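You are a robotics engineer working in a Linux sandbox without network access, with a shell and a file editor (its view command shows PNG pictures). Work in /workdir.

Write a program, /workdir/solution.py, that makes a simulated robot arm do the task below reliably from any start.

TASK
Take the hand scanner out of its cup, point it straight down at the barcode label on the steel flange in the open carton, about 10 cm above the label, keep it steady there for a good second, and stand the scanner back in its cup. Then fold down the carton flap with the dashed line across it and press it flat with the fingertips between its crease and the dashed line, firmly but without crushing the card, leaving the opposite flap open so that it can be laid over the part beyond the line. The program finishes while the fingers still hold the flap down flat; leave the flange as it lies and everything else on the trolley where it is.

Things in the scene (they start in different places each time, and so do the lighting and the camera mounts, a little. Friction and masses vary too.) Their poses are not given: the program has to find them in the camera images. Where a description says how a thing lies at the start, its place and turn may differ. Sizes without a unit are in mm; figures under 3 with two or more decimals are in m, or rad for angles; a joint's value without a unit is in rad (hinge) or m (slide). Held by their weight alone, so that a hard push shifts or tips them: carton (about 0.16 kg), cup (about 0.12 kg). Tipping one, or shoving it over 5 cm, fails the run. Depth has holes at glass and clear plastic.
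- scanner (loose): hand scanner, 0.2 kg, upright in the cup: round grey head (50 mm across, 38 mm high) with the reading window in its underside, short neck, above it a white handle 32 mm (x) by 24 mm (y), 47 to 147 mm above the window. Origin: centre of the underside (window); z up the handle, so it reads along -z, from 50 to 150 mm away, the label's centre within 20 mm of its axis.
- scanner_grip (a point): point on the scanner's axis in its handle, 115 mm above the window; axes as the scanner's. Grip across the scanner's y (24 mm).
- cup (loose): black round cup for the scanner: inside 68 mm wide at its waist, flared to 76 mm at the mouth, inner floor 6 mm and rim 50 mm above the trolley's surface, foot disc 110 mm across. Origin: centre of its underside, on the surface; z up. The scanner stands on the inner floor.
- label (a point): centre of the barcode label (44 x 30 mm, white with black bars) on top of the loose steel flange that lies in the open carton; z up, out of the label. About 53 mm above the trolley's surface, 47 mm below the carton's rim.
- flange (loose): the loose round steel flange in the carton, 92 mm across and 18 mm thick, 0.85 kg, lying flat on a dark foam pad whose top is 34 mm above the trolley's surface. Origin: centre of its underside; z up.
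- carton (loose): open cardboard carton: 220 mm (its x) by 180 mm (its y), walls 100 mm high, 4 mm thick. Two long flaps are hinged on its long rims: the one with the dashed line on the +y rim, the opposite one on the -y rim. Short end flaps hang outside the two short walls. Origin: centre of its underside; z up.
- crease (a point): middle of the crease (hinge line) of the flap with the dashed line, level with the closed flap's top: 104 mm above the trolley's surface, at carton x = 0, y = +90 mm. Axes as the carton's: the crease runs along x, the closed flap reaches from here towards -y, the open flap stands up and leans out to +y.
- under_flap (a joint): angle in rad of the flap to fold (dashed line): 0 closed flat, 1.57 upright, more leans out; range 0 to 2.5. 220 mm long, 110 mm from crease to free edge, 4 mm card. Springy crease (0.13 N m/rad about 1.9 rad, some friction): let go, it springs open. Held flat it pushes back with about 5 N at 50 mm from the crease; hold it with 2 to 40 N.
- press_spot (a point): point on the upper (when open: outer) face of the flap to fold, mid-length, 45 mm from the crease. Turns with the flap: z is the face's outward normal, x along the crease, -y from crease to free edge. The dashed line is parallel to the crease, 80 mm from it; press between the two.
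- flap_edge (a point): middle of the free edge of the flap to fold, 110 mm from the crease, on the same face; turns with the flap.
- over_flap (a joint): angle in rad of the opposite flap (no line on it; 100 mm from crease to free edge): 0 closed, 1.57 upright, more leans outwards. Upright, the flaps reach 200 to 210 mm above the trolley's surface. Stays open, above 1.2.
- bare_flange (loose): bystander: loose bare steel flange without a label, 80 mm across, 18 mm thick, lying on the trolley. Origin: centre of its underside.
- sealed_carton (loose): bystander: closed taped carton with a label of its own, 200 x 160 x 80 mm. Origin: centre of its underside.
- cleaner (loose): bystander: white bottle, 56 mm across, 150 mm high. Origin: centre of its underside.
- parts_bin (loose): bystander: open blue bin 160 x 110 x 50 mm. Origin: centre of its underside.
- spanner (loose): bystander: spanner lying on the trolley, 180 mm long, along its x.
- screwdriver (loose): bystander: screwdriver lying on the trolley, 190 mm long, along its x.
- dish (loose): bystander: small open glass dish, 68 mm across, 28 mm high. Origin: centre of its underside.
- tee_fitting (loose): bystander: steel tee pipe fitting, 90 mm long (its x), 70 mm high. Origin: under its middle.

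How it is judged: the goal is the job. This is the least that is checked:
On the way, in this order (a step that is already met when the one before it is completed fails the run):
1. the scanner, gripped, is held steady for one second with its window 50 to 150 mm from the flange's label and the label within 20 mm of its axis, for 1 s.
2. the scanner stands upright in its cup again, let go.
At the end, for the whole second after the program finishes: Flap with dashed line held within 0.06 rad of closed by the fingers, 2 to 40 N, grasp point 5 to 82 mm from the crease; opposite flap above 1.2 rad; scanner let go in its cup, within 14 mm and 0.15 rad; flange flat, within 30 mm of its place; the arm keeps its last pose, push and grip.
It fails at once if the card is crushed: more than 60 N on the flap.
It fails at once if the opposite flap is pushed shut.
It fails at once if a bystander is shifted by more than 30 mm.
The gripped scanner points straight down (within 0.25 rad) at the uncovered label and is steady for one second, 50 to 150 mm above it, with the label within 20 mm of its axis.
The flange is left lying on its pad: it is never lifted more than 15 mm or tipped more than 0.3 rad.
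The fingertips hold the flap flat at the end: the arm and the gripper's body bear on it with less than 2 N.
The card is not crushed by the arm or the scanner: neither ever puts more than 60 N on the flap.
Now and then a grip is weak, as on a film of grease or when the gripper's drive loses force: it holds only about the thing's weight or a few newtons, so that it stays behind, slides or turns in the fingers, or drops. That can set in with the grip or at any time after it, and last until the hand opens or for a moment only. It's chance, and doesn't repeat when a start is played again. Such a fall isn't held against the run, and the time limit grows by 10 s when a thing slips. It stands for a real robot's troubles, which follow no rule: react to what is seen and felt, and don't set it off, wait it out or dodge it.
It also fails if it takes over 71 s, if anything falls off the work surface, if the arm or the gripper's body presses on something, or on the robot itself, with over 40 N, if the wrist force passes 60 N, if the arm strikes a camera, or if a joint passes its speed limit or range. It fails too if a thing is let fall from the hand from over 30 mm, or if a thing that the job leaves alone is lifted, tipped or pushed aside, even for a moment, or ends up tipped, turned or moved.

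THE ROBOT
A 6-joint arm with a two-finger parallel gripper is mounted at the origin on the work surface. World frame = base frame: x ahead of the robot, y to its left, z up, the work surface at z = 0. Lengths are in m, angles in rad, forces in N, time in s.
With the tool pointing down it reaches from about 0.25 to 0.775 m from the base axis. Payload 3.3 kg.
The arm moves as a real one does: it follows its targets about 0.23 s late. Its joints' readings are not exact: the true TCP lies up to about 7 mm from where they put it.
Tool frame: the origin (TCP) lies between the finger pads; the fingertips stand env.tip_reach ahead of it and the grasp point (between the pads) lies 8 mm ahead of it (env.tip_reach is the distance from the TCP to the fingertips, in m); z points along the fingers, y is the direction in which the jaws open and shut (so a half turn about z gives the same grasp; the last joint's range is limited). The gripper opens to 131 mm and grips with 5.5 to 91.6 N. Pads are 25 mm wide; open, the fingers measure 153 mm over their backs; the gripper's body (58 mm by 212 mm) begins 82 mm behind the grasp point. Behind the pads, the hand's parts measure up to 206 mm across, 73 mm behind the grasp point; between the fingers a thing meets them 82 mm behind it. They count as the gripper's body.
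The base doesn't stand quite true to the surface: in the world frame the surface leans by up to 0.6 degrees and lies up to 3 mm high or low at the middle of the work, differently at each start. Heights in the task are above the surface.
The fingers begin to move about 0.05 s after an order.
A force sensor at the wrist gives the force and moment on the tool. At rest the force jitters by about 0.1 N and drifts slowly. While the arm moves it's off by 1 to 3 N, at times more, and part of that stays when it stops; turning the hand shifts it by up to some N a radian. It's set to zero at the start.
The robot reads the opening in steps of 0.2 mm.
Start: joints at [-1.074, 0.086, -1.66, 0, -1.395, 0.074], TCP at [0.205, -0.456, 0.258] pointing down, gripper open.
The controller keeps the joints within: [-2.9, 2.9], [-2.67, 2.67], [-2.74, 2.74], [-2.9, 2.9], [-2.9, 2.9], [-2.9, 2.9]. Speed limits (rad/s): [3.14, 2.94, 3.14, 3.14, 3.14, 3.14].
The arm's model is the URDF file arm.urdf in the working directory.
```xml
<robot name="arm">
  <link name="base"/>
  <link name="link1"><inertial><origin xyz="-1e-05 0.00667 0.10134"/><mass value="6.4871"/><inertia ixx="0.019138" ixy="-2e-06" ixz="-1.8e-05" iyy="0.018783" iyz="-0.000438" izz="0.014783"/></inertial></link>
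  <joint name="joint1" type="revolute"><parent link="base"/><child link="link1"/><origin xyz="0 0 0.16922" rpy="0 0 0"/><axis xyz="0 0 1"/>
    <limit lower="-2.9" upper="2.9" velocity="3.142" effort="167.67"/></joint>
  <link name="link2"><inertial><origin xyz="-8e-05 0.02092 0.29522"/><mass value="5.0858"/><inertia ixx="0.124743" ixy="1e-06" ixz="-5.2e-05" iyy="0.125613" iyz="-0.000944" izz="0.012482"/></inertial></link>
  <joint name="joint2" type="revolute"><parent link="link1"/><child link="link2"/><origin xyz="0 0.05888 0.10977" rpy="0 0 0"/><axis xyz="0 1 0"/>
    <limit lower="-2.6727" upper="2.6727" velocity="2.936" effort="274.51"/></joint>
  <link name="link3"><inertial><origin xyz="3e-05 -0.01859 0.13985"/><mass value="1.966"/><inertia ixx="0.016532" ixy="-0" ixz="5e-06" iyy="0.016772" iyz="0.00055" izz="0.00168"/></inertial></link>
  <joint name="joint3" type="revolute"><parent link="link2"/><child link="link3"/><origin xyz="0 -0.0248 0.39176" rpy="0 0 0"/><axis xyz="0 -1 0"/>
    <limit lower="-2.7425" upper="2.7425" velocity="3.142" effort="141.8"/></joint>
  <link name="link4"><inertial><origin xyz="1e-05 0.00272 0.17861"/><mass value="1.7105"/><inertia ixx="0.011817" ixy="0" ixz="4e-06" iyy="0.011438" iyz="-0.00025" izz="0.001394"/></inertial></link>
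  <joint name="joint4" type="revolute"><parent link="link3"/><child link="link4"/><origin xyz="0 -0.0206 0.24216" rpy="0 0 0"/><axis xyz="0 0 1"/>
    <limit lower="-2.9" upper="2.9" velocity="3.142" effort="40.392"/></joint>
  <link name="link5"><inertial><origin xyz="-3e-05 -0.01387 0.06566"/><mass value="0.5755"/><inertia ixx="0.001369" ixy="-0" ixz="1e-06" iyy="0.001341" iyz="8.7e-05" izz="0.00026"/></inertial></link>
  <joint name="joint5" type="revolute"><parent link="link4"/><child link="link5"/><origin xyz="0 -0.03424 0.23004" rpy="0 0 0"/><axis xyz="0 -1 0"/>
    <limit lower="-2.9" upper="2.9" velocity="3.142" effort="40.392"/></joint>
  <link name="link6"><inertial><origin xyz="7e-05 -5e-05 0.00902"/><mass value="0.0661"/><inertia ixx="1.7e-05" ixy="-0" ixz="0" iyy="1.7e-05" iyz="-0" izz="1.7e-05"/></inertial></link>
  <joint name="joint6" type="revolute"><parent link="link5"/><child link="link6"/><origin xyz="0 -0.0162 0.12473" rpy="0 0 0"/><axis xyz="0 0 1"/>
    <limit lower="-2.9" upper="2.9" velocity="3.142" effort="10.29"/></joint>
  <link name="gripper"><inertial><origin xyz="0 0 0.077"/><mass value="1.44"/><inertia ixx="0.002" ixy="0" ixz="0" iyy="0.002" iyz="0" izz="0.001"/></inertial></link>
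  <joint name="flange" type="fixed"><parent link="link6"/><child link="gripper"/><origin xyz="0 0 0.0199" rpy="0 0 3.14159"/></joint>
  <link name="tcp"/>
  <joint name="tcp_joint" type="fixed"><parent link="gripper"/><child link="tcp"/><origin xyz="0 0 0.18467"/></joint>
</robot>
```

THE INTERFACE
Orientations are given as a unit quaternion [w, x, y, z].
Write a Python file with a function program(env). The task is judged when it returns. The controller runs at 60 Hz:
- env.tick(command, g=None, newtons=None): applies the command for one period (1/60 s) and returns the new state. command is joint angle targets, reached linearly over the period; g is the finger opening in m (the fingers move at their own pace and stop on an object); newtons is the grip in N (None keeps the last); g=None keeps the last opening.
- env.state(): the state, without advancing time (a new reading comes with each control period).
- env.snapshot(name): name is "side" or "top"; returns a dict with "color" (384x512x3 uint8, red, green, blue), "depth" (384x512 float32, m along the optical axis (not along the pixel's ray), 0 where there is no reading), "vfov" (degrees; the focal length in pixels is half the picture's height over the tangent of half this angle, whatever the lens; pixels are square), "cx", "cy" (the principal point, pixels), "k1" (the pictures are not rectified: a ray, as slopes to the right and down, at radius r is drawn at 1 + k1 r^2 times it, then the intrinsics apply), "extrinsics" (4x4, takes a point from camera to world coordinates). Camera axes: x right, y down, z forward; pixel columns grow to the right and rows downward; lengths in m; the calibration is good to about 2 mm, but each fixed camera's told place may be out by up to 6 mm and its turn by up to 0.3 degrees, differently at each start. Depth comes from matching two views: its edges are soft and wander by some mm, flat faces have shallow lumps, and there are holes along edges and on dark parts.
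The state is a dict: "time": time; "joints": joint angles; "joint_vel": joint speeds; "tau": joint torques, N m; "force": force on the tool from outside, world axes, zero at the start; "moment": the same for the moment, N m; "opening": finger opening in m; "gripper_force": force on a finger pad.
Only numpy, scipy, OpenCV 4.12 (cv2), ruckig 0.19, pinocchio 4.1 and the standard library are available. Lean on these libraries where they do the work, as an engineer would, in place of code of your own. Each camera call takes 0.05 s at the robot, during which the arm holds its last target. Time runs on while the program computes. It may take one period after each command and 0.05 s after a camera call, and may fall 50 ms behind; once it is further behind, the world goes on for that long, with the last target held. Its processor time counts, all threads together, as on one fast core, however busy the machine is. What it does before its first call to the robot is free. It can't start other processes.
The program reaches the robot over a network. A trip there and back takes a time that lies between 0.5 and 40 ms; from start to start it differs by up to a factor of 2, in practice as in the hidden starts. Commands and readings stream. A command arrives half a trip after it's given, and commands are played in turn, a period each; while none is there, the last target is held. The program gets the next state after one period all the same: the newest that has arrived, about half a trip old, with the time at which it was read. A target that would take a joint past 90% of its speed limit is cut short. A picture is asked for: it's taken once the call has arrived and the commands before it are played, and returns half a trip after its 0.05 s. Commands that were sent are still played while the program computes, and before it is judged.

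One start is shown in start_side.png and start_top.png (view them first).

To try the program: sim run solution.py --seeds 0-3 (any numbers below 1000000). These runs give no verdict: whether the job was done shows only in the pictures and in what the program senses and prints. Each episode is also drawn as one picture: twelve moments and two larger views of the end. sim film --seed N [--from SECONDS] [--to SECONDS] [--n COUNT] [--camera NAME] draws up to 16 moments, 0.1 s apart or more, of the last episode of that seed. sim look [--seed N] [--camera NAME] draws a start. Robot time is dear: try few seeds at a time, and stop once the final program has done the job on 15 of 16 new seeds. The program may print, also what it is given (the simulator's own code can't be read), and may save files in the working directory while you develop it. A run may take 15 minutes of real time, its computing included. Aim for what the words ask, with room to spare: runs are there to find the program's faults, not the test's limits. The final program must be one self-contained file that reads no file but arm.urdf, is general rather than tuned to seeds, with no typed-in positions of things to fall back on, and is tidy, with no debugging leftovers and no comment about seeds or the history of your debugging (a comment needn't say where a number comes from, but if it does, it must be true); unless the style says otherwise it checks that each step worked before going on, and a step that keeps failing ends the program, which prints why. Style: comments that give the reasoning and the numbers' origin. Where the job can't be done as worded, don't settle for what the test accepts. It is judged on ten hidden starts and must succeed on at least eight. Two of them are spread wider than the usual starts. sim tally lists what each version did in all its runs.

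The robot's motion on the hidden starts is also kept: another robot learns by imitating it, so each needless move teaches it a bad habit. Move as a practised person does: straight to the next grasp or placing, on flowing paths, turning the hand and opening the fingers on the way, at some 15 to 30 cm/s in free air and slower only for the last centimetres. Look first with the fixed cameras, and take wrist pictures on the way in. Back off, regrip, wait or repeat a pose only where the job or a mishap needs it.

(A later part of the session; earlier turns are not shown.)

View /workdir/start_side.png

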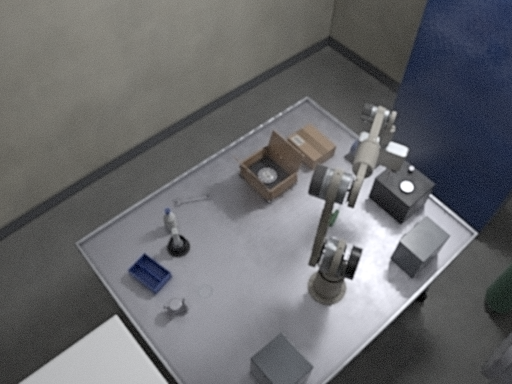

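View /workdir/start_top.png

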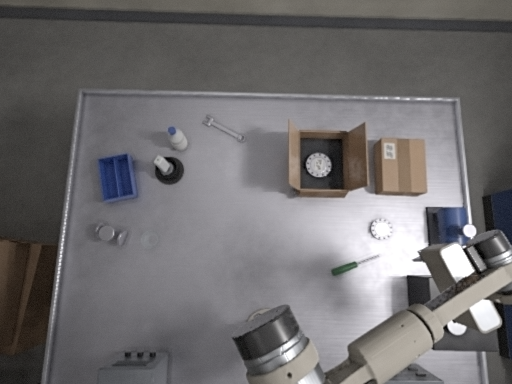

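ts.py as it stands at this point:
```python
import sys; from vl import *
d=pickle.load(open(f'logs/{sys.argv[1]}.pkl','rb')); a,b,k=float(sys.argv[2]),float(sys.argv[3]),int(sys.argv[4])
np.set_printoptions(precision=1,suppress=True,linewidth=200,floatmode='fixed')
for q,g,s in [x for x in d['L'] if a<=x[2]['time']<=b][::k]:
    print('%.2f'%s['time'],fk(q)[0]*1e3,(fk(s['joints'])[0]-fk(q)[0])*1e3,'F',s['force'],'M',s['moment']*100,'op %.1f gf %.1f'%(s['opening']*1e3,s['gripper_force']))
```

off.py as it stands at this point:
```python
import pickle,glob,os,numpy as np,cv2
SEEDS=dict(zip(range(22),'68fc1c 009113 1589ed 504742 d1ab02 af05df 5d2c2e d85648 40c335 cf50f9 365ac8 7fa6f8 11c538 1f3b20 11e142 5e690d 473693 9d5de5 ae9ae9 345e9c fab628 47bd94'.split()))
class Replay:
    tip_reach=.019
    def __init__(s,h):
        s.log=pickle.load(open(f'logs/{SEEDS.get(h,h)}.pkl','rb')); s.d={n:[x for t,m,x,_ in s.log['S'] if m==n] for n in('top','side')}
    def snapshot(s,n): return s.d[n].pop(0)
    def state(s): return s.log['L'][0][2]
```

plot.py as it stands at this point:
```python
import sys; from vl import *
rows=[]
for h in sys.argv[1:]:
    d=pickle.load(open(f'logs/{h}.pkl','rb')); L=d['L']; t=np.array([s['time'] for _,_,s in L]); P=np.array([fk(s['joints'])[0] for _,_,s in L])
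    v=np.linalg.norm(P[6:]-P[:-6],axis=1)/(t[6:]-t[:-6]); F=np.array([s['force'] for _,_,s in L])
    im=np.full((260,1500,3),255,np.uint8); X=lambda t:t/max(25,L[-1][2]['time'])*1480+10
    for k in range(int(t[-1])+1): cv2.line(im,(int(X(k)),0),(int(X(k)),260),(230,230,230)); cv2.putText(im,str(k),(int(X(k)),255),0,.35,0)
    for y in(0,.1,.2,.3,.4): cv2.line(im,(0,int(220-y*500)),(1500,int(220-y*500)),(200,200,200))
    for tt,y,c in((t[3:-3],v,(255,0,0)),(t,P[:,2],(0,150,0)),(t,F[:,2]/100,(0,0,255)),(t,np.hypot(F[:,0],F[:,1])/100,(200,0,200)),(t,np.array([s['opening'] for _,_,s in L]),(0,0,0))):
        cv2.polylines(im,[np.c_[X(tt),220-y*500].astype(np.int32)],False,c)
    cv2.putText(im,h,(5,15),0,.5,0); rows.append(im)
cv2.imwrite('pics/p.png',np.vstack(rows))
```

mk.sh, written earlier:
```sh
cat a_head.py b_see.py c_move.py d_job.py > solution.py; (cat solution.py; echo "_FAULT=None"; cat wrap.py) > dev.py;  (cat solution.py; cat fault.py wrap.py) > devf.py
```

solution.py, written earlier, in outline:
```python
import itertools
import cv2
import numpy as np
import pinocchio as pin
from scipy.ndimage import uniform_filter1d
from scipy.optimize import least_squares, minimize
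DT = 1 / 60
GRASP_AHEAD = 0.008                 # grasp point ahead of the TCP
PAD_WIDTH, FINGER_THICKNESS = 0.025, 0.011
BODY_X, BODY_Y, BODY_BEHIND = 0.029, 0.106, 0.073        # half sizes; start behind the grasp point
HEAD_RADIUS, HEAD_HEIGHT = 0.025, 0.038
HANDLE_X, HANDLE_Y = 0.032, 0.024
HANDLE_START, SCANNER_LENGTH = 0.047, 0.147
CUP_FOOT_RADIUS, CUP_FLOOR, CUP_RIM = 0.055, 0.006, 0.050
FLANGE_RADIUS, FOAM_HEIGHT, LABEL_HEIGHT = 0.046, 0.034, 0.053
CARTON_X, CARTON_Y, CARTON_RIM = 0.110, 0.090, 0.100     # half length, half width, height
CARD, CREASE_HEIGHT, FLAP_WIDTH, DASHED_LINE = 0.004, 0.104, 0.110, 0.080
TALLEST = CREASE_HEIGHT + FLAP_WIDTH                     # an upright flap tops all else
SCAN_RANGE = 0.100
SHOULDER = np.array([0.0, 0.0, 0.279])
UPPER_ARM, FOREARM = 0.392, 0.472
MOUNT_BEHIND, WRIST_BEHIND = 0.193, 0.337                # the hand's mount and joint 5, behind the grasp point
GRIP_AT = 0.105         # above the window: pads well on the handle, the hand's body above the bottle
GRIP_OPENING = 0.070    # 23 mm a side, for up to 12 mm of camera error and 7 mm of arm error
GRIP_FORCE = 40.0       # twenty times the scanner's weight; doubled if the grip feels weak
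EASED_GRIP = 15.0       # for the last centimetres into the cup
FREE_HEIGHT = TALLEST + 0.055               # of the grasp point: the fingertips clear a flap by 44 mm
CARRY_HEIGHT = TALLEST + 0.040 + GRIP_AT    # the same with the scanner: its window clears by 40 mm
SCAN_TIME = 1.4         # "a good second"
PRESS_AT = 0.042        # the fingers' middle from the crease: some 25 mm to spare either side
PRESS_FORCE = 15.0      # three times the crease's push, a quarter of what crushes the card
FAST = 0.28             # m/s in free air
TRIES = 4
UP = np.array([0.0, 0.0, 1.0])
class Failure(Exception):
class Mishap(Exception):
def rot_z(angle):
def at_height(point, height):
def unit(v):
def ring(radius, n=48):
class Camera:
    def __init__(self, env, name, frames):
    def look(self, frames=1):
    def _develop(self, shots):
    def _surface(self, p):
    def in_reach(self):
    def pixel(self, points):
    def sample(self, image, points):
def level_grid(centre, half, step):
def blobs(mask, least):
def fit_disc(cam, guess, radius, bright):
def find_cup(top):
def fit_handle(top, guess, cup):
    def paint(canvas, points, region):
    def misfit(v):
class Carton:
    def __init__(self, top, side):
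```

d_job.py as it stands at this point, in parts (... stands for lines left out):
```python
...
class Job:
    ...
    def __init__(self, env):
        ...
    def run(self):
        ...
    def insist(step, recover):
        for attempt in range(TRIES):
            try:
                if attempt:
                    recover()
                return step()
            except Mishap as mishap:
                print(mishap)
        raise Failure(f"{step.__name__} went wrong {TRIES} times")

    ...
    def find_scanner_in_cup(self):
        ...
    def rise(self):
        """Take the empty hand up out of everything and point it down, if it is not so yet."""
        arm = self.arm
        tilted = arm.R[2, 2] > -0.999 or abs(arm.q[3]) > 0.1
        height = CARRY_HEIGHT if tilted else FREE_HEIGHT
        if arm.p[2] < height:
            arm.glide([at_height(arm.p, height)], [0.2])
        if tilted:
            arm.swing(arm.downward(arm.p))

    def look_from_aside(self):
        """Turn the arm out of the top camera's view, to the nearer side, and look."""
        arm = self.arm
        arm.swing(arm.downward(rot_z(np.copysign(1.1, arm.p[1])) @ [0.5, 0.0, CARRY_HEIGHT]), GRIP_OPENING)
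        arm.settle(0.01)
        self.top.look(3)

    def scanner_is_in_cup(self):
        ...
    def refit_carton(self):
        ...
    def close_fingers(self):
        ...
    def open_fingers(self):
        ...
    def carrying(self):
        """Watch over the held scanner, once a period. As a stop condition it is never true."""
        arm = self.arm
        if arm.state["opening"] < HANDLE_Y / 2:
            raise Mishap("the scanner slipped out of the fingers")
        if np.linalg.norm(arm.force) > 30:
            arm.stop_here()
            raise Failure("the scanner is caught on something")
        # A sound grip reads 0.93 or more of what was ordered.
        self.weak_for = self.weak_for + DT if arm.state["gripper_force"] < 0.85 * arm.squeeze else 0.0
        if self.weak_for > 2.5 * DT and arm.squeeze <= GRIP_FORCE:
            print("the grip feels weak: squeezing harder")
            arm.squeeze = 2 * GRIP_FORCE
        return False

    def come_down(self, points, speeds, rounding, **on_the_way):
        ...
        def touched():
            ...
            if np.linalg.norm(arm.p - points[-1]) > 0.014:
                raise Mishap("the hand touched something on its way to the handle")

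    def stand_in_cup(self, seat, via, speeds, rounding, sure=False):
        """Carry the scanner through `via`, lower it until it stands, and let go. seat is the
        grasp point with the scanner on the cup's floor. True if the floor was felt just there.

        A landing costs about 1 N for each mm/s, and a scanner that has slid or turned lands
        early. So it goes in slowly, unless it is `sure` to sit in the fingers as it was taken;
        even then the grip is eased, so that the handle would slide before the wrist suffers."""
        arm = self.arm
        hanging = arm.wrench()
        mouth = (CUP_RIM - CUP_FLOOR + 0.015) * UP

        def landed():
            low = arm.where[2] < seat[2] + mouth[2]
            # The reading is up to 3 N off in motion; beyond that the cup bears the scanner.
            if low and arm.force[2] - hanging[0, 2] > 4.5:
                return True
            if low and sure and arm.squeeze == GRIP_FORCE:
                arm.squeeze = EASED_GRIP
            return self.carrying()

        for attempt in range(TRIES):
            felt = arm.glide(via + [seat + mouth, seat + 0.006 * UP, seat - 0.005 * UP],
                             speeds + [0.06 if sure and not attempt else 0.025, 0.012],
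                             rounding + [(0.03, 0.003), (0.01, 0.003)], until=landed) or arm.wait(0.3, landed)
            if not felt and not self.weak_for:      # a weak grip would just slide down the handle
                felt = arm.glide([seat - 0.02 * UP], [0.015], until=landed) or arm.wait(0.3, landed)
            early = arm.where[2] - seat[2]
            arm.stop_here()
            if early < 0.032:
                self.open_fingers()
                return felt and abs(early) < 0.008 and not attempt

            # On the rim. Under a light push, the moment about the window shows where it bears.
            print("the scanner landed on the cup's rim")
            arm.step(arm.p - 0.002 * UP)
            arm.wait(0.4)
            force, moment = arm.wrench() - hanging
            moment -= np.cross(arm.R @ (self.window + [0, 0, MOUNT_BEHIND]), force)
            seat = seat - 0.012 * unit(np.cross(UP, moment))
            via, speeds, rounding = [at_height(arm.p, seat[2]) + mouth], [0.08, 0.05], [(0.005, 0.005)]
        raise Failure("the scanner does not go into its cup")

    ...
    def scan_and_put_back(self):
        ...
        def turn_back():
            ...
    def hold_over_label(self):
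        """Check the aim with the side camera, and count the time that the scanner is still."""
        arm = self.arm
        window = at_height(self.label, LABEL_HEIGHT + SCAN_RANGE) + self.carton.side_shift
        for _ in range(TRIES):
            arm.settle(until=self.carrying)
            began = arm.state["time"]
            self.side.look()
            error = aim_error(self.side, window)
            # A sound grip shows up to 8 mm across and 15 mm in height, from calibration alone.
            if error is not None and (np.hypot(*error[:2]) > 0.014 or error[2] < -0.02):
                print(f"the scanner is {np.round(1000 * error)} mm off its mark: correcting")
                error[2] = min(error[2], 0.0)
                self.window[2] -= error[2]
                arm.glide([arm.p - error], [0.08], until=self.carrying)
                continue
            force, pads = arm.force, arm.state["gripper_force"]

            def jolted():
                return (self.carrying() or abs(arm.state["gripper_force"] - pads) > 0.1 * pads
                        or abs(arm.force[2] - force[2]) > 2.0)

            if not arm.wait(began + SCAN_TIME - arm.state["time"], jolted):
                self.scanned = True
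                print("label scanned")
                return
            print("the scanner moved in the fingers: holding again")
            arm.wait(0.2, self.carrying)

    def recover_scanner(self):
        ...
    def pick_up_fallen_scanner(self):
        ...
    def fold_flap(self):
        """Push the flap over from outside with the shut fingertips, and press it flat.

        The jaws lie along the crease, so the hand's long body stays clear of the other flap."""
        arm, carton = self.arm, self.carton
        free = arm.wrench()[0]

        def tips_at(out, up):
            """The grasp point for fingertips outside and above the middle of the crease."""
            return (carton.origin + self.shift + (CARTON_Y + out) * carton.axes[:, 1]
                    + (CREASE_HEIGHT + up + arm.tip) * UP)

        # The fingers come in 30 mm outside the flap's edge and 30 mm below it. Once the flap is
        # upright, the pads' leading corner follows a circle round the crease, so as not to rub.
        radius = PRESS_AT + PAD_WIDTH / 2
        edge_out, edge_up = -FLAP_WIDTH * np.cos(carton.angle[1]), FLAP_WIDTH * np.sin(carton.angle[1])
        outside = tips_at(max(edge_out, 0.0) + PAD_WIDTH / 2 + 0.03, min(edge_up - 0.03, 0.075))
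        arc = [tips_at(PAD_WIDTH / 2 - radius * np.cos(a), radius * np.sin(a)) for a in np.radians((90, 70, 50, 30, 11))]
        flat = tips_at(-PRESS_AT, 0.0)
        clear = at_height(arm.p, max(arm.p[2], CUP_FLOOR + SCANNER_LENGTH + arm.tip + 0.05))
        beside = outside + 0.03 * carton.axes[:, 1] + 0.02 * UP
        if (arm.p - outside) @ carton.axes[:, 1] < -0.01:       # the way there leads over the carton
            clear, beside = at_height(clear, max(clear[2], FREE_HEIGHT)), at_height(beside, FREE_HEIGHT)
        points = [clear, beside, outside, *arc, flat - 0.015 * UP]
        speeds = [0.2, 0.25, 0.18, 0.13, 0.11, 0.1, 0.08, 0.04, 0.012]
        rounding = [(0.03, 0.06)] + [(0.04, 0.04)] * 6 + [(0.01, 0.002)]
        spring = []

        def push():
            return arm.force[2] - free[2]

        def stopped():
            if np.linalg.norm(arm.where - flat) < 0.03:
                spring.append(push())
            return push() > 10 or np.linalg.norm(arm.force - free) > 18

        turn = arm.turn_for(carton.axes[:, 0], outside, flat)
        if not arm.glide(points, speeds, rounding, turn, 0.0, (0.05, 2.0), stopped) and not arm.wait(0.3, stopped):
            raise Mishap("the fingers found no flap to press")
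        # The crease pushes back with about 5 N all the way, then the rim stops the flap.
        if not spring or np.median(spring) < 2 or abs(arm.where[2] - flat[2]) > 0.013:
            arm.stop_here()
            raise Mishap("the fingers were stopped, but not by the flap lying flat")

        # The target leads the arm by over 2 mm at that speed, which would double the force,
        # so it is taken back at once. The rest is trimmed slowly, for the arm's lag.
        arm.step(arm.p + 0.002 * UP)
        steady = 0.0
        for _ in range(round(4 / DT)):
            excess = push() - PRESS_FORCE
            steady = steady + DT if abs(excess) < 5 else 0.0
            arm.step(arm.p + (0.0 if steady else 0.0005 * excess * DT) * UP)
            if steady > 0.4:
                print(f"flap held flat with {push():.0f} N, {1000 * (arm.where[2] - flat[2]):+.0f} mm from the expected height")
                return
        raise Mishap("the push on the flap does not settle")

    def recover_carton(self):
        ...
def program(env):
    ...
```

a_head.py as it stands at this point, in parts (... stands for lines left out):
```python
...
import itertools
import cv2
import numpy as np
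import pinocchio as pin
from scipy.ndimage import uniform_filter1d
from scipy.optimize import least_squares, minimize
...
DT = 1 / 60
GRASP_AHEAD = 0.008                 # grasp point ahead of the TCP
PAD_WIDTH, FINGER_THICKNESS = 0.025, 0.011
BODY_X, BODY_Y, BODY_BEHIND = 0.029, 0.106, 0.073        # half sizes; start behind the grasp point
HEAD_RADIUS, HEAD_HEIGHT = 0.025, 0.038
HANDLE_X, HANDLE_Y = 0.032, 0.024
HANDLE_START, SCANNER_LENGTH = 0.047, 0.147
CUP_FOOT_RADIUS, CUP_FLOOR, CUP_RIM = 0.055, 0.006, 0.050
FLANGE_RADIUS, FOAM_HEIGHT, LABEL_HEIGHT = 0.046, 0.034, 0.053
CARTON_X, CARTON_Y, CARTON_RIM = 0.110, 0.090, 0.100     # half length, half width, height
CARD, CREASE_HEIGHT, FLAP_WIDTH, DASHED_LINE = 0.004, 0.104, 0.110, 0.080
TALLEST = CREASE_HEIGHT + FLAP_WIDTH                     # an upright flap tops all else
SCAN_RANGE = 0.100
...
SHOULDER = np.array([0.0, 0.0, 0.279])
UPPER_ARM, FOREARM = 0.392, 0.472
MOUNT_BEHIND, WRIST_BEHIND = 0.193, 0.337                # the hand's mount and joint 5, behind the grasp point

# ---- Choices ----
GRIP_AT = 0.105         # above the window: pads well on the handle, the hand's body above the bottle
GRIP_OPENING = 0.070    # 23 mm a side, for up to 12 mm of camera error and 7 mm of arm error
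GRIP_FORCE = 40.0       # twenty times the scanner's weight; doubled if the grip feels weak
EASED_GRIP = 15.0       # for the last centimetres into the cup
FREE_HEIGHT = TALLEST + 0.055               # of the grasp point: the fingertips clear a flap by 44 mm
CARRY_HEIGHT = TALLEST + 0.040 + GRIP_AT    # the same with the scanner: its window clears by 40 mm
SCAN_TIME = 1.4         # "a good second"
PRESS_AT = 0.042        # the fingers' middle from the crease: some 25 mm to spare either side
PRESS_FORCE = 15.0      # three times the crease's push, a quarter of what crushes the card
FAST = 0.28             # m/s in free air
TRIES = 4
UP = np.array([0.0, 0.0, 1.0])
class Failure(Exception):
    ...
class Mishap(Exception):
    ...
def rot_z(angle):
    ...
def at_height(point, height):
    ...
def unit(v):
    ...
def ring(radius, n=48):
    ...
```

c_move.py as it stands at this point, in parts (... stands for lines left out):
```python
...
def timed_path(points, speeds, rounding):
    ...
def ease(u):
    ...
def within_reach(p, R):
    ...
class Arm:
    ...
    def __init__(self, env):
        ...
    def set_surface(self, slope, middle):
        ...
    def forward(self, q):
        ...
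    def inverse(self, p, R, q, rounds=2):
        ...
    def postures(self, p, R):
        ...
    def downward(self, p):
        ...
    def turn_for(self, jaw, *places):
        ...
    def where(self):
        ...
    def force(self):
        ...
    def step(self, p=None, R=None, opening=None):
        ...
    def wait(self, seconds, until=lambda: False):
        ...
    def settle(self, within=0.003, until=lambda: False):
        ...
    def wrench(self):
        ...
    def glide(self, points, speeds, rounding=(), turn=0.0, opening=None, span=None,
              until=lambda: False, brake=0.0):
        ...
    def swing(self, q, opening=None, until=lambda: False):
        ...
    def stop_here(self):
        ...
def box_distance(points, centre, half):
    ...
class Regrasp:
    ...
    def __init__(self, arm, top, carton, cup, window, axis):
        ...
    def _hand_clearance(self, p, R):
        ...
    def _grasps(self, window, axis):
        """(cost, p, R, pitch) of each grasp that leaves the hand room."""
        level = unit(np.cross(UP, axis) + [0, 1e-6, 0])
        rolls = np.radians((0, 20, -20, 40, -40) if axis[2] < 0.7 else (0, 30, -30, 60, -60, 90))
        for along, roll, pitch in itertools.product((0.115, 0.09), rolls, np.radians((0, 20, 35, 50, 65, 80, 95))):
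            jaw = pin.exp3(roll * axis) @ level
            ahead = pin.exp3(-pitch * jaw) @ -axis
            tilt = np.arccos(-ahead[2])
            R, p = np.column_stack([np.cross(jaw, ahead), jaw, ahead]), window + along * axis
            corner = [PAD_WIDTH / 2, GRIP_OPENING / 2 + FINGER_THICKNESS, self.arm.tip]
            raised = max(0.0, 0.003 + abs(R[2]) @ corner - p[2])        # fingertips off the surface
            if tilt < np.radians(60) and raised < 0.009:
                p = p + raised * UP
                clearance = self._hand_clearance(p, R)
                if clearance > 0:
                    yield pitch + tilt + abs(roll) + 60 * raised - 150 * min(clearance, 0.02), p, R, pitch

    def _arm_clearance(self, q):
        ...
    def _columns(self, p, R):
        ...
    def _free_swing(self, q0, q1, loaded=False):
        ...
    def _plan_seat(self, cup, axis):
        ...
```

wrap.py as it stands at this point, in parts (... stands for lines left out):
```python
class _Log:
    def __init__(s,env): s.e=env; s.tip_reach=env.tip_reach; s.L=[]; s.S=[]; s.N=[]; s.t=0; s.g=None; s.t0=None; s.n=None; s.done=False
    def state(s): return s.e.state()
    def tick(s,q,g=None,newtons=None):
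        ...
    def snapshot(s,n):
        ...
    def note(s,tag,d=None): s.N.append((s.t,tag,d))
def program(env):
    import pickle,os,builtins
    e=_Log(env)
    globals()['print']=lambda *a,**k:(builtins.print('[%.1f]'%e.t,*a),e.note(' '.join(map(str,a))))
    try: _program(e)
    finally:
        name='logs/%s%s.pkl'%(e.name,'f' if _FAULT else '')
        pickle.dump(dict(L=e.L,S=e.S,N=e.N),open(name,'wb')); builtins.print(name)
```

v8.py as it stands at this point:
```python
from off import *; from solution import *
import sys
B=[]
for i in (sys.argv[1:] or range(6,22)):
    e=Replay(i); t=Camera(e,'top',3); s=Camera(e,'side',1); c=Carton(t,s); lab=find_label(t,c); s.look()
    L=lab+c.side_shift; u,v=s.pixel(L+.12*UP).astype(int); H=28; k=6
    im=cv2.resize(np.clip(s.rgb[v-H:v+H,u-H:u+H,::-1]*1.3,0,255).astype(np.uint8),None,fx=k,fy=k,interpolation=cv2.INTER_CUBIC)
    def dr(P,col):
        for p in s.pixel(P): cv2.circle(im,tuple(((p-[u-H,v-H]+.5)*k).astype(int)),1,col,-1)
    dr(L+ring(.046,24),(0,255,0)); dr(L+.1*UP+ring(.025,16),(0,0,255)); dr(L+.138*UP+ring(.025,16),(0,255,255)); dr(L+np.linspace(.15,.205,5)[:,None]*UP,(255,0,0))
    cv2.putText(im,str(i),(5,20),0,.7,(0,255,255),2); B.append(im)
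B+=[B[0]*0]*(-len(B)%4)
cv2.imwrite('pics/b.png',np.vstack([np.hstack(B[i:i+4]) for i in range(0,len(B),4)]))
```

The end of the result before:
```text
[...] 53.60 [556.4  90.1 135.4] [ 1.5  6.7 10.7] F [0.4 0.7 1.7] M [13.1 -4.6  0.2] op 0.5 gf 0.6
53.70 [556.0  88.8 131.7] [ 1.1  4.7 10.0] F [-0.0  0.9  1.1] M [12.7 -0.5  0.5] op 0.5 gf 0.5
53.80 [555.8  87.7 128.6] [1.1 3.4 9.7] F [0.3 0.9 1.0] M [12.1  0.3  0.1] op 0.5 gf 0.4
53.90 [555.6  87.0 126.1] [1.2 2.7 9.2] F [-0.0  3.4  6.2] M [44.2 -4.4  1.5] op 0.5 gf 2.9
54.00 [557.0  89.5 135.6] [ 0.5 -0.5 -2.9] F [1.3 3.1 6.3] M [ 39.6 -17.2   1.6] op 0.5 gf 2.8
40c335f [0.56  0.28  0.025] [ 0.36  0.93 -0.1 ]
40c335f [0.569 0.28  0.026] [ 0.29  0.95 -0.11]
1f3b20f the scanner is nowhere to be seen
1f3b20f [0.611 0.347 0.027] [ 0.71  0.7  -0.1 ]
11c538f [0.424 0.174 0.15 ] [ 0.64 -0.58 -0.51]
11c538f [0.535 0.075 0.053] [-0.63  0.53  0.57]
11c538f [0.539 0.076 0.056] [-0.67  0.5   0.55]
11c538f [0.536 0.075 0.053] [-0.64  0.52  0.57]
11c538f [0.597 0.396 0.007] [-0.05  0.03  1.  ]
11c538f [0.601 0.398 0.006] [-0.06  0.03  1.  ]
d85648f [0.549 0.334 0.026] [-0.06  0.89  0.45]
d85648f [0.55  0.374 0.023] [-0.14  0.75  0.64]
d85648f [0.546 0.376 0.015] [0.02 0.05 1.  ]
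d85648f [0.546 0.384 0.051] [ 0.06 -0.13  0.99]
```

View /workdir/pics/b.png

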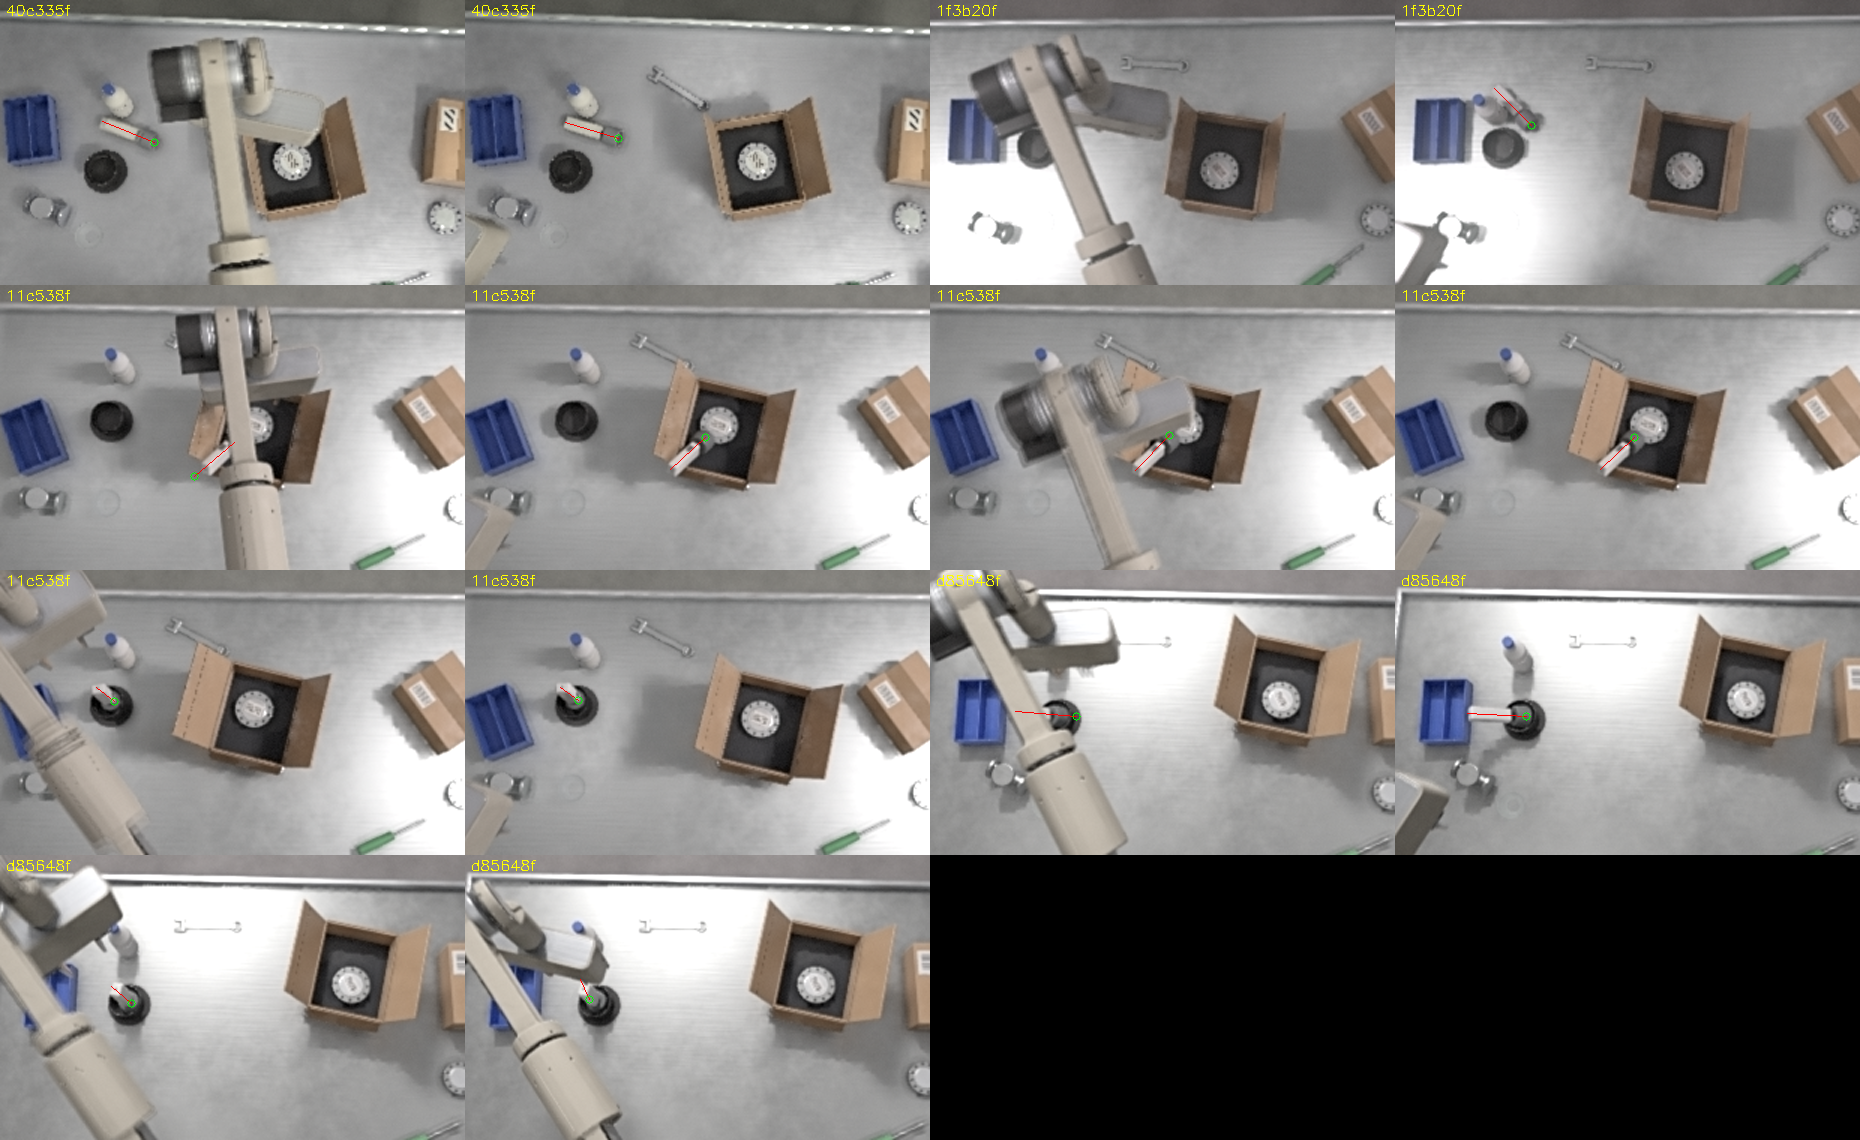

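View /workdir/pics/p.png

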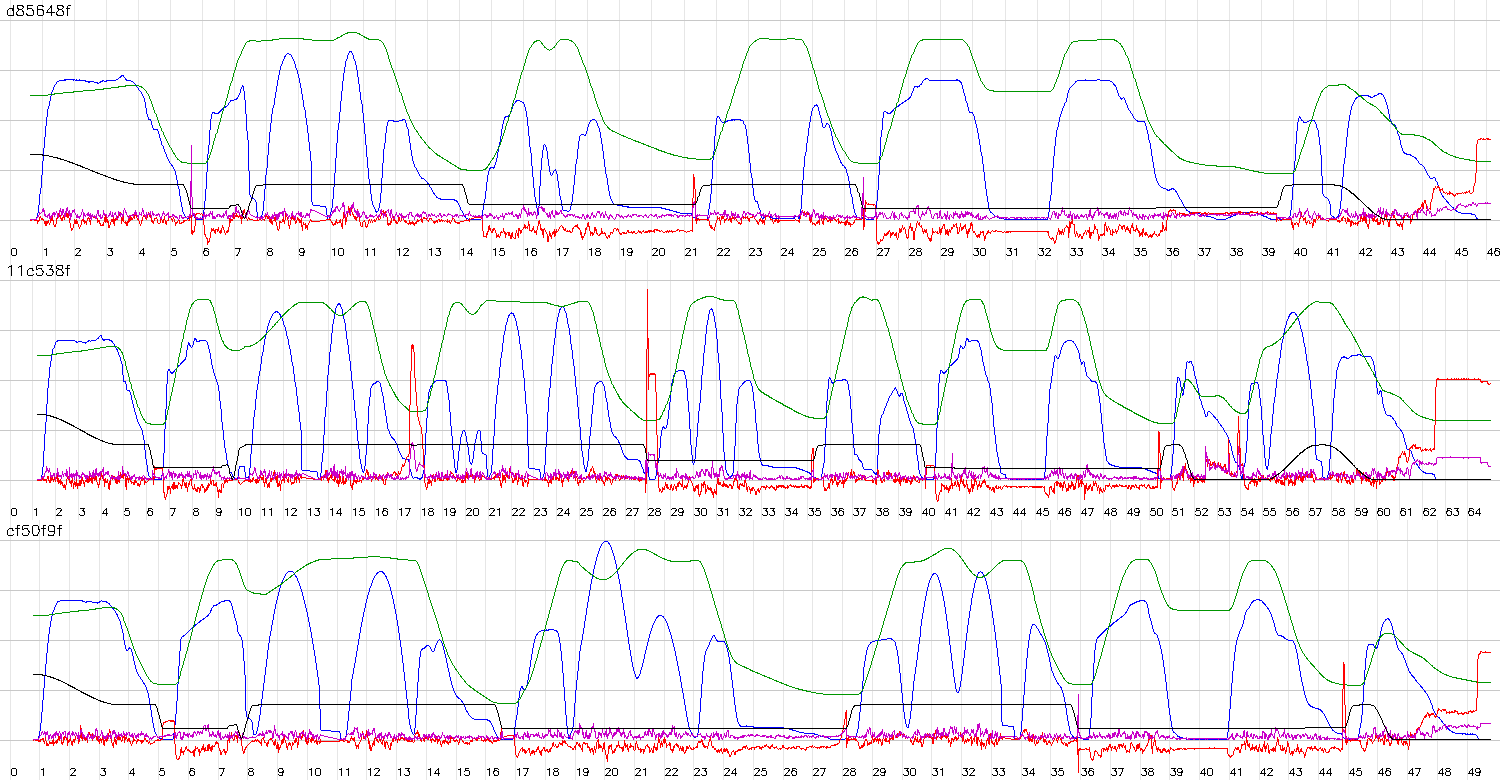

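```bash
cd /workdir; python3 ts.py 11c538f 41.2 42 3 | cut -c1-6,100-; python3 - <<'E'
def rep(s,a,b,n=1):
    assert s.count(a)>=1,a
    return s.replace(a,b,n)
def between(s,a,b,new):
    i=s.index(a); j=s.index(b,i); return s[:i]+new+s[j:]
s=open('d_job.py').read()
s=between(s,'        A landing costs','        arm = self.arm','''        A landing costs about 1 N for each mm/s, and a scanner that has slid or turned lands
        early. So it goes in slowly, and more so unless it is `sure` to sit as it was taken."""
''')
s=between(s,'            low = arm.where','        for attempt in range(TRIES):\n            felt','''            # The reading is up to 3 N off in motion; beyond that the cup bears the scanner.
            return (arm.where[2] < seat[2] + mouth[2] and arm.force[2] - hanging[0, 2] > 4.5) or self.carrying()

''')
s=rep(s,"[0.06 if sure","[0.045 if sure")
s=rep(s,"and arm.squeeze <= GRIP_FORCE","and arm.squeeze == GRIP_FORCE")
s=rep(s,"error[2] = min(error[2], 0.0)","error[2] = np.clip(error[2], GRIP_AT - SCANNER_LENGTH, 0.0)      # all the handle has to give")
s=between(s,"        # The fingers come in 30","        spring = []",'''        # While the flap leans out, the fingers' side bears on its edge, 45 mm above the tips.
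        # They rise with the edge: pushed level, it can lock by friction and shove the carton.
        # From upright on, the pads' leading corner circles round the crease, so as not to rub.
        lean, below = max(carton.angle[1], np.radians(100)), 0.045
        edge = [tips_at(PAD_WIDTH / 2 - FLAP_WIDTH * np.cos(a), FLAP_WIDTH * np.sin(a) - below)
                for a in (lean + 0.2, (lean + np.pi / 2) / 2)]
        radii = np.linspace(FLAP_WIDTH - below, PRESS_AT + PAD_WIDTH / 2, 5)
        arc = [tips_at(PAD_WIDTH / 2 - r * np.cos(a), r * np.sin(a))
               for r, a in zip(radii, np.radians((90, 70, 50, 30, 10)))]
        flat = tips_at(-PRESS_AT, 0.0)

        # The fingertips stay above the scanner and the bottle until they are next to the flap.
        height = CUP_FLOOR + SCANNER_LENGTH + arm.tip + 0.025
        outside = edge[0] + 0.012 * carton.axes[:, 1]
        beside = at_height(outside + 0.05 * carton.axes[:, 1], height)
        clear = at_height(arm.p, max(arm.p[2], height + 0.025))
        if (arm.p - outside) @ carton.axes[:, 1] < -0.01:       # the way there leads over the carton
            clear, beside = at_height(clear, max(clear[2], FREE_HEIGHT)), at_height(beside, FREE_HEIGHT)
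        points = [clear, beside, outside, edge[1], *arc, flat - 0.015 * UP]
        speeds = [0.2, 0.25, 0.18, 0.13, 0.12, 0.11, 0.1, 0.08, 0.04, 0.012]
        rounding = [(0.03, 0.06), (0.04, 0.04), (0.015, 0.015)] + [(0.04, 0.04)] * 5 + [(0.01, 0.002)]
''')
open('d_job.py','w').write(s)
s=open('a_head.py').read()
s=rep(s,"EASED_GRIP = 15.0       # for the last centimetres into the cup\n","")
open('a_head.py','w').write(s)
s=open('c_move.py').read()
s=rep(s,"(0.115, 0.09), rolls","(0.115, 0.095, 0.075), rolls")
s=rep(s,"yield pitch + tilt + abs(roll) + 60 * raised - 150 * min(clearance, 0.02), p, R, pitch","""cost = pitch + tilt + abs(roll) + 60 * raised - 10 * along - 150 * min(clearance, 0.02)
                    yield cost, p, R, pitch""")
open('c_move.py','w').write(s)
s=open('wrap.py').read()
s=rep(s,"    try: _program(e)\n","    try: _program(e); e.snapshot('top'); e.snapshot('side')\n")
open('wrap.py','w').write(s)
E
sh mk.sh; sim run dev.py --seeds 2,4,7,0,1,6 | grep -v -e printed: -e drawn
cat > endv.py <<'E'
from off import *; from solution import *
import sys
B=[]
for h in sys.argv[1:]:
    e=Replay(h); t=Camera(e,'top',3); s=Camera(e,'side',1); c=Carton(t,s); cup,_=find_cup(t)
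    e.d={k:v[-1:] for k,v in e.d.items()}; t.look(); s.look(); f=find_cup(t)
    p=Carton._card(t,c.origin[:2]); l=(p-c.origin)@c.axes; m=(l[:,1]<-.07)&(l[:,2]>.115)
    off=(-l[m,1]-.09)*np.sin(c.angle[-1])+(l[m,2]-.104)*np.cos(c.angle[-1])+.002
    print(h,'flap %.2f'%c.angle[1],'far flap moved %.1f mm'%(np.median(off)*1e3),'cup moved',None if f is None else ((f[0]-cup)[:2]*1e3).round(),'handle off',None if f is None else ((f[1]-f[0])[:2]*1e3).round())
    for cam,H,sh in((t,55,0),(s,36,c.side_shift)):
        u,v=cam.pixel(c.origin+.1*UP).astype(int); z=250/(2*H)
        im=cv2.resize(np.clip(cam.rgb[v-H:v+H,u-H:u+H,::-1]*1.3,0,255).astype(np.uint8),(250,250),interpolation=cv2.INTER_CUBIC)
        for sg,w,a in((1,.11,0.),(-1,.1,None)):
            P=c.on_flap(sg,np.array([-.11,.11,.11,-.11]),np.array([0,0,w,w]),a)+sh
            for q in cam.pixel(P): cv2.circle(im,tuple(((q-[u-H,v-H]+.5)*z).astype(int)),2,(0,0,255) if sg>0 else (0,255,0),-1)
        cv2.putText(im,h,(5,15),0,.5,(0,255,255)); B.append(im)
B+=[B[0]*0]*(-len(B)%6)
cv2.imwrite('pics/b.png',np.vstack([np.hstack(B[i:i+6]) for i in range(0,len(B),6)]))
E
python3 endv.py 1589ed d1ab02 d85648 68fc1c 009113 5d2c2e; python3 plot.py 1589ed d1ab02 d85648 5d2c2e
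```

View /workdir/pics/b.png

View /workdir/pics/p.png

```text
41.21 
41.26 
41.31 
41.36 
41.41 
41.46 
41.51 
41.56 
41.61 
41.66 
41.71 
41.76 
41.81 
41.86 
41.91 
41.96 
seed 2: ran (24.32 s, 0.23 s of it while the program computed)
  peaks (forces smoothed over 0.04 s; joint_speed as a share of its limit): {'wrist_N': 21.06, 'joint_speed': 0.46}
    [10.5] label scanned
    [22.9] flap held flat with 20 N, +1 mm from the expected height
    logs/1589ed.pkl
seed 4: ran (21.71 s, 0.23 s of it while the program computed)
  peaks (forces smoothed over 0.04 s; joint_speed as a share of its limit): {'wrist_N': 17.85, 'joint_speed': 0.71}
    [10.2] label scanned
    [20.3] flap held flat with 17 N, +4 mm from the expected height
    logs/d1ab02.pkl
seed 7: ran (24.14 s, 0.34 s of it while the program computed)
  peaks (forces smoothed over 0.04 s; joint_speed as a share of its limit): {'wrist_N': 16.37, 'joint_speed': 0.4}
    [6.9] the grip feels weak: squeezing harder
    [11.0] label scanned
    [22.7] flap held flat with 16 N, +4 mm from the expected height
    logs/d85648.pkl
seed 0: ran (22.07 s, 0.33 s of it while the program computed)
  peaks (forces smoothed over 0.04 s; joint_speed as a share of its limit): {'wrist_N': 19.04, 'joint_speed': 0.41}
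    [10.4] label scanned
    [20.7] flap held flat with 18 N, +5 mm from the expected height
    logs/68fc1c.pkl
seed 1: ran (23.16 s, 2.49 s of it while the program computed)
  peaks (forces smoothed over 0.04 s; joint_speed as a share of its limit): {'wrist_N': 17.31, 'joint_speed': 0.5}
    [12.1] label scanned
    [21.8] flap held flat with 17 N, +1 mm from the expected height
    logs/009113.pkl
seed 6: ran (24.42 s, 1.94 s of it while the program computed)
  peaks (forces smoothed over 0.04 s; joint_speed as a share of its limit): {'wrist_N': 16.59, 'joint_speed': 0.42}
    [12.3] label scanned
    [23.0] flap held flat with 16 N, +3 mm from the expected height
    logs/5d2c2e.pkl
6 run
1589ed flap 2.18 far flap moved -0.7 mm cup moved [-0.  0.] handle off [-4. -5.]
d1ab02 flap 2.19 far flap moved -0.6 mm cup moved [-0.  0.] handle off [-7. -4.]
d85648 flap 2.19 far flap moved 1.4 mm cup moved [-0. -1.] handle off [ -6. -10.]
68fc1c flap 2.14 far flap moved 0.4 mm cup moved [-0. -0.] handle off [-1. -6.]
009113 flap 1.75 far flap moved -0.8 mm cup moved [0. 0.] handle off [-5. -4.]
5d2c2e flap 1.36 far flap moved -0.7 mm cup moved [0. 0.] handle off [-3. -5.]
```

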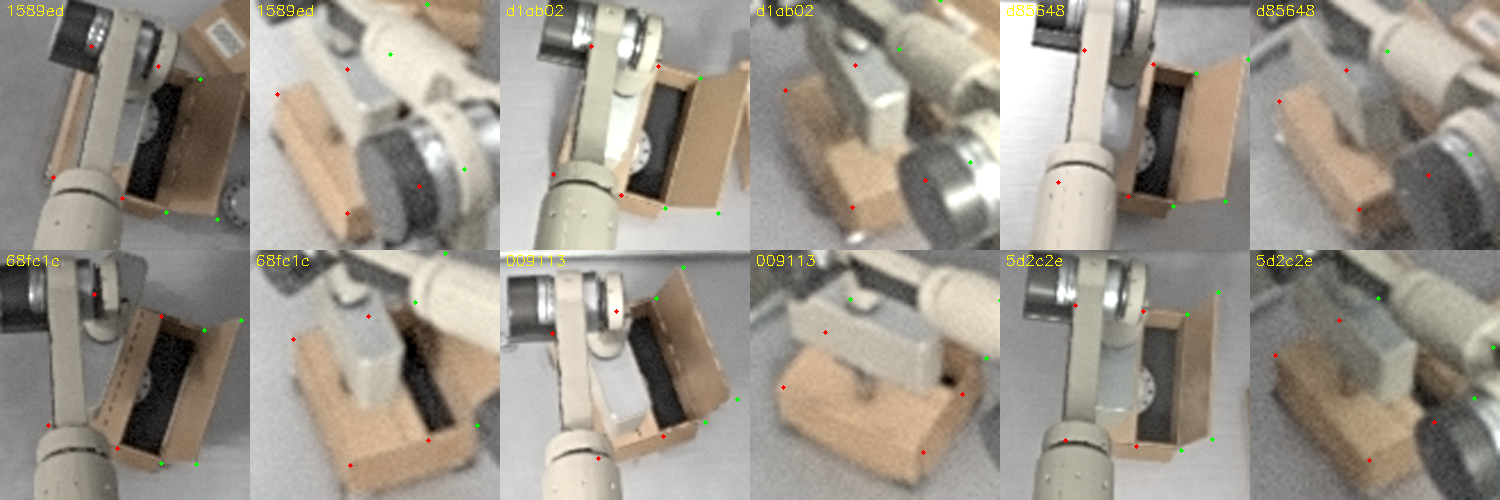

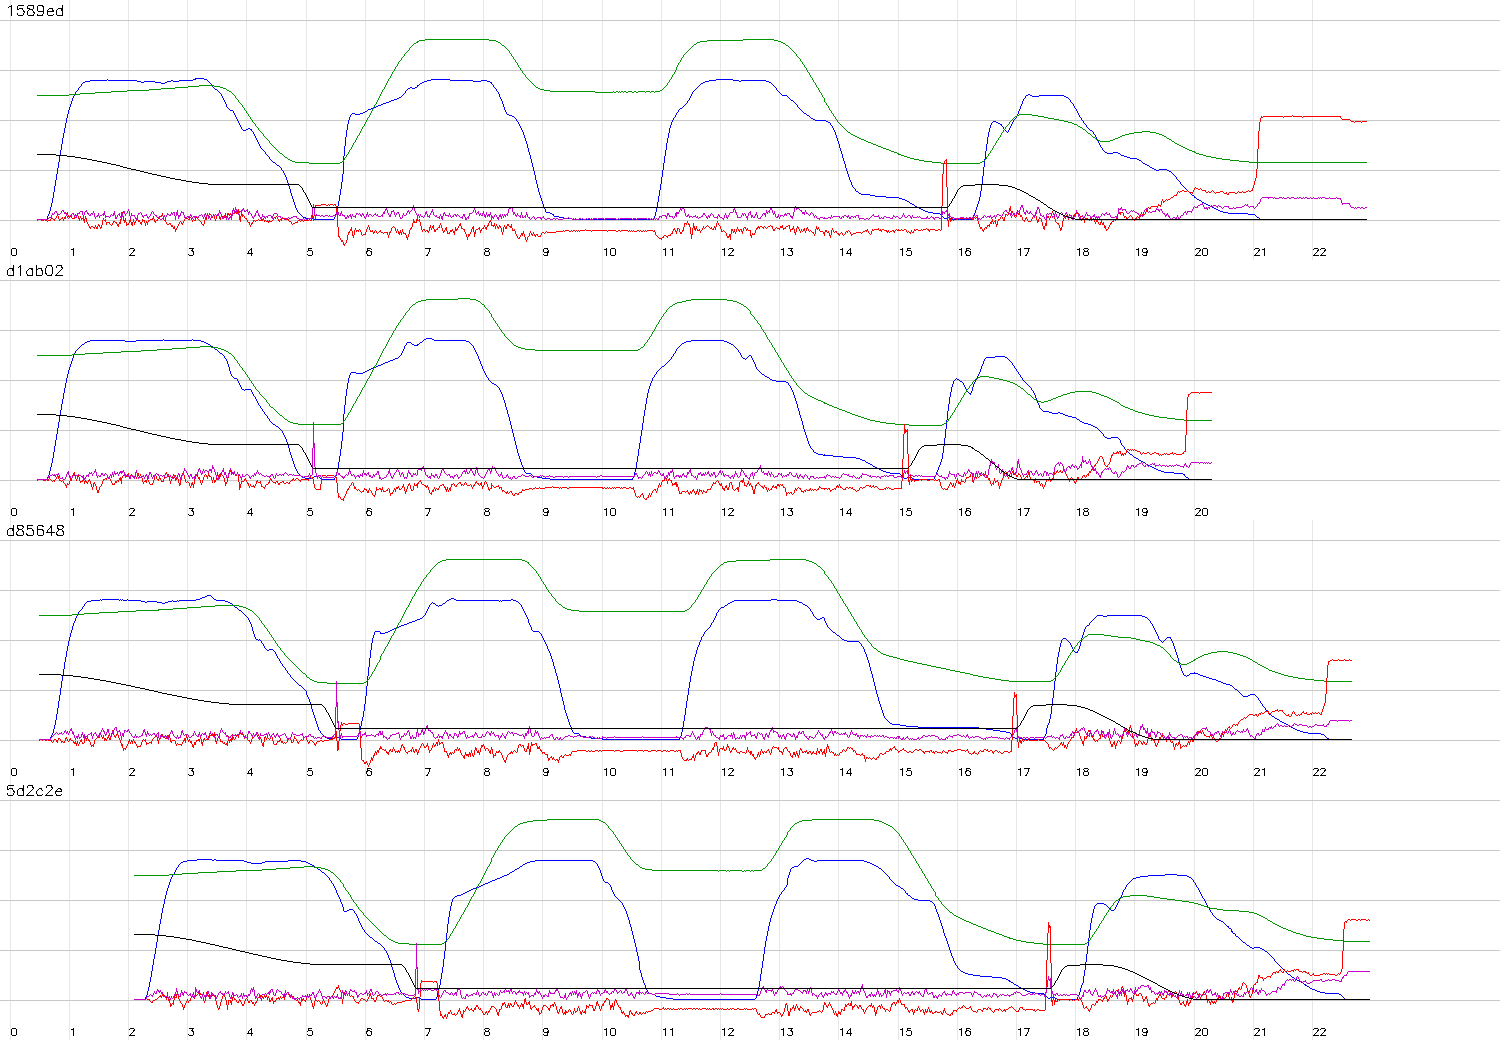

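```bash
cd /workdir; python3 - <<'E'
import pickle
for h,a,b in(('d85648',6.7,7.5),('11c538f',41.2,42.2)):
    d=pickle.load(open(f'logs/{h}.pkl','rb')); print([round(s['gripper_force']) for q,g,s in d['L'] if a<s['time']<b])
E
cat > tt.py <<'E'
import os,sys
pre=[m for m in('numpy','scipy','cv2','scipy.linalg') if m in sys.modules]
E
cat a_head.py b_see.py c_move.py >> tt.py; cat >> tt.py <<'E'
import time
def program(env):
    print(pre,{k:v for k,v in os.environ.items() if 'THREAD' in k})
    T=[time.process_time()]
    t=Camera(env,'top',3); T.append(time.process_time()); s=Camera(env,'side',1); T.append(time.process_time())
    f=find_cup(t); fit_handle(t,f[1],f[0]); T.append(time.process_time()); c=Carton(t,s); T.append(time.process_time()); find_label(t,c); T.append(time.process_time())
    print(np.diff(T).round(2),c.angle)
E
sim run tt.py --seeds 6
cat > v14.py <<'E'
from off import *; from solution import *
e=Replay(6); t=Camera(e,'top',3); s=Camera(e,'side',1); c=Carton(t,s); B=[]
for cam,H in((t,50),(s,36)):
    u,v=cam.pixel(c.origin+.1*UP).astype(int); w=np.s_[v-H:v+H,u-H:u+H]
    for im in(np.clip(cam.rgb[w][...,::-1]*1.4,0,255).astype(np.uint8),cv2.applyColorMap(np.clip(cam.brown[w]*1000,0,255).astype(np.uint8),cv2.COLORMAP_TURBO),cv2.applyColorMap(np.clip(np.nan_to_num(cam.xyz[w][...,2])*1000,0,255).astype(np.uint8),cv2.COLORMAP_TURBO)):
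        B.append(cv2.resize(im,(360,360),interpolation=cv2.INTER_NEAREST))
cv2.imwrite('pics/b.png',np.vstack([np.hstack(B[:3]),np.hstack(B[3:])]))
E
python3 v14.py
```

View /workdir/pics/b.png

```text
[40, 40, 40, 40, 40, 40, 40, 40, 40, 40, 40, 26, 21, 19, 18, 80, 80, 80, 80, 80, 80, 80, 80, 80, 80, 80, 80, 80, 80, 80, 80, 80, 80, 80, 80, 80, 80, 80, 80, 80, 80, 80, 80, 80, 80, 80, 80]
[39, 39, 39, 39, 39, 39, 39, 39, 39, 40, 23, 17, 15, 14, 13, 80, 80, 80, 80, 80, 80, 80, 80, 80, 80, 80, 80, 80, 80, 80, 80, 80, 80, 80, 80, 80, 80, 80, 80, 80, 80, 80, 80, 80, 80, 80, 80, 80, 80, 80, 80, 80, 80, 80, 80, 80, 80, 80, 80, 80]
seed 6: ran (2.07 s, 0.56 s of it while the program computed)
  peaks (forces smoothed over 0.04 s; joint_speed as a share of its limit): {'wrist_N': 0.02, 'joint_speed': 0.0}
  printed:
    ['numpy', 'scipy', 'scipy.linalg'] {'OPENBLAS_NUM_THREADS': '1', 'OPENCV_FOR_THREADS_NUM': '1', 'OMP_NUM_THREADS': '1'}
    [0.38 1.94 0.11 0.13 0.02] {1: np.float64(1.892128306408901), -1: np.float64(1.7953529044878958)}
1 run
```

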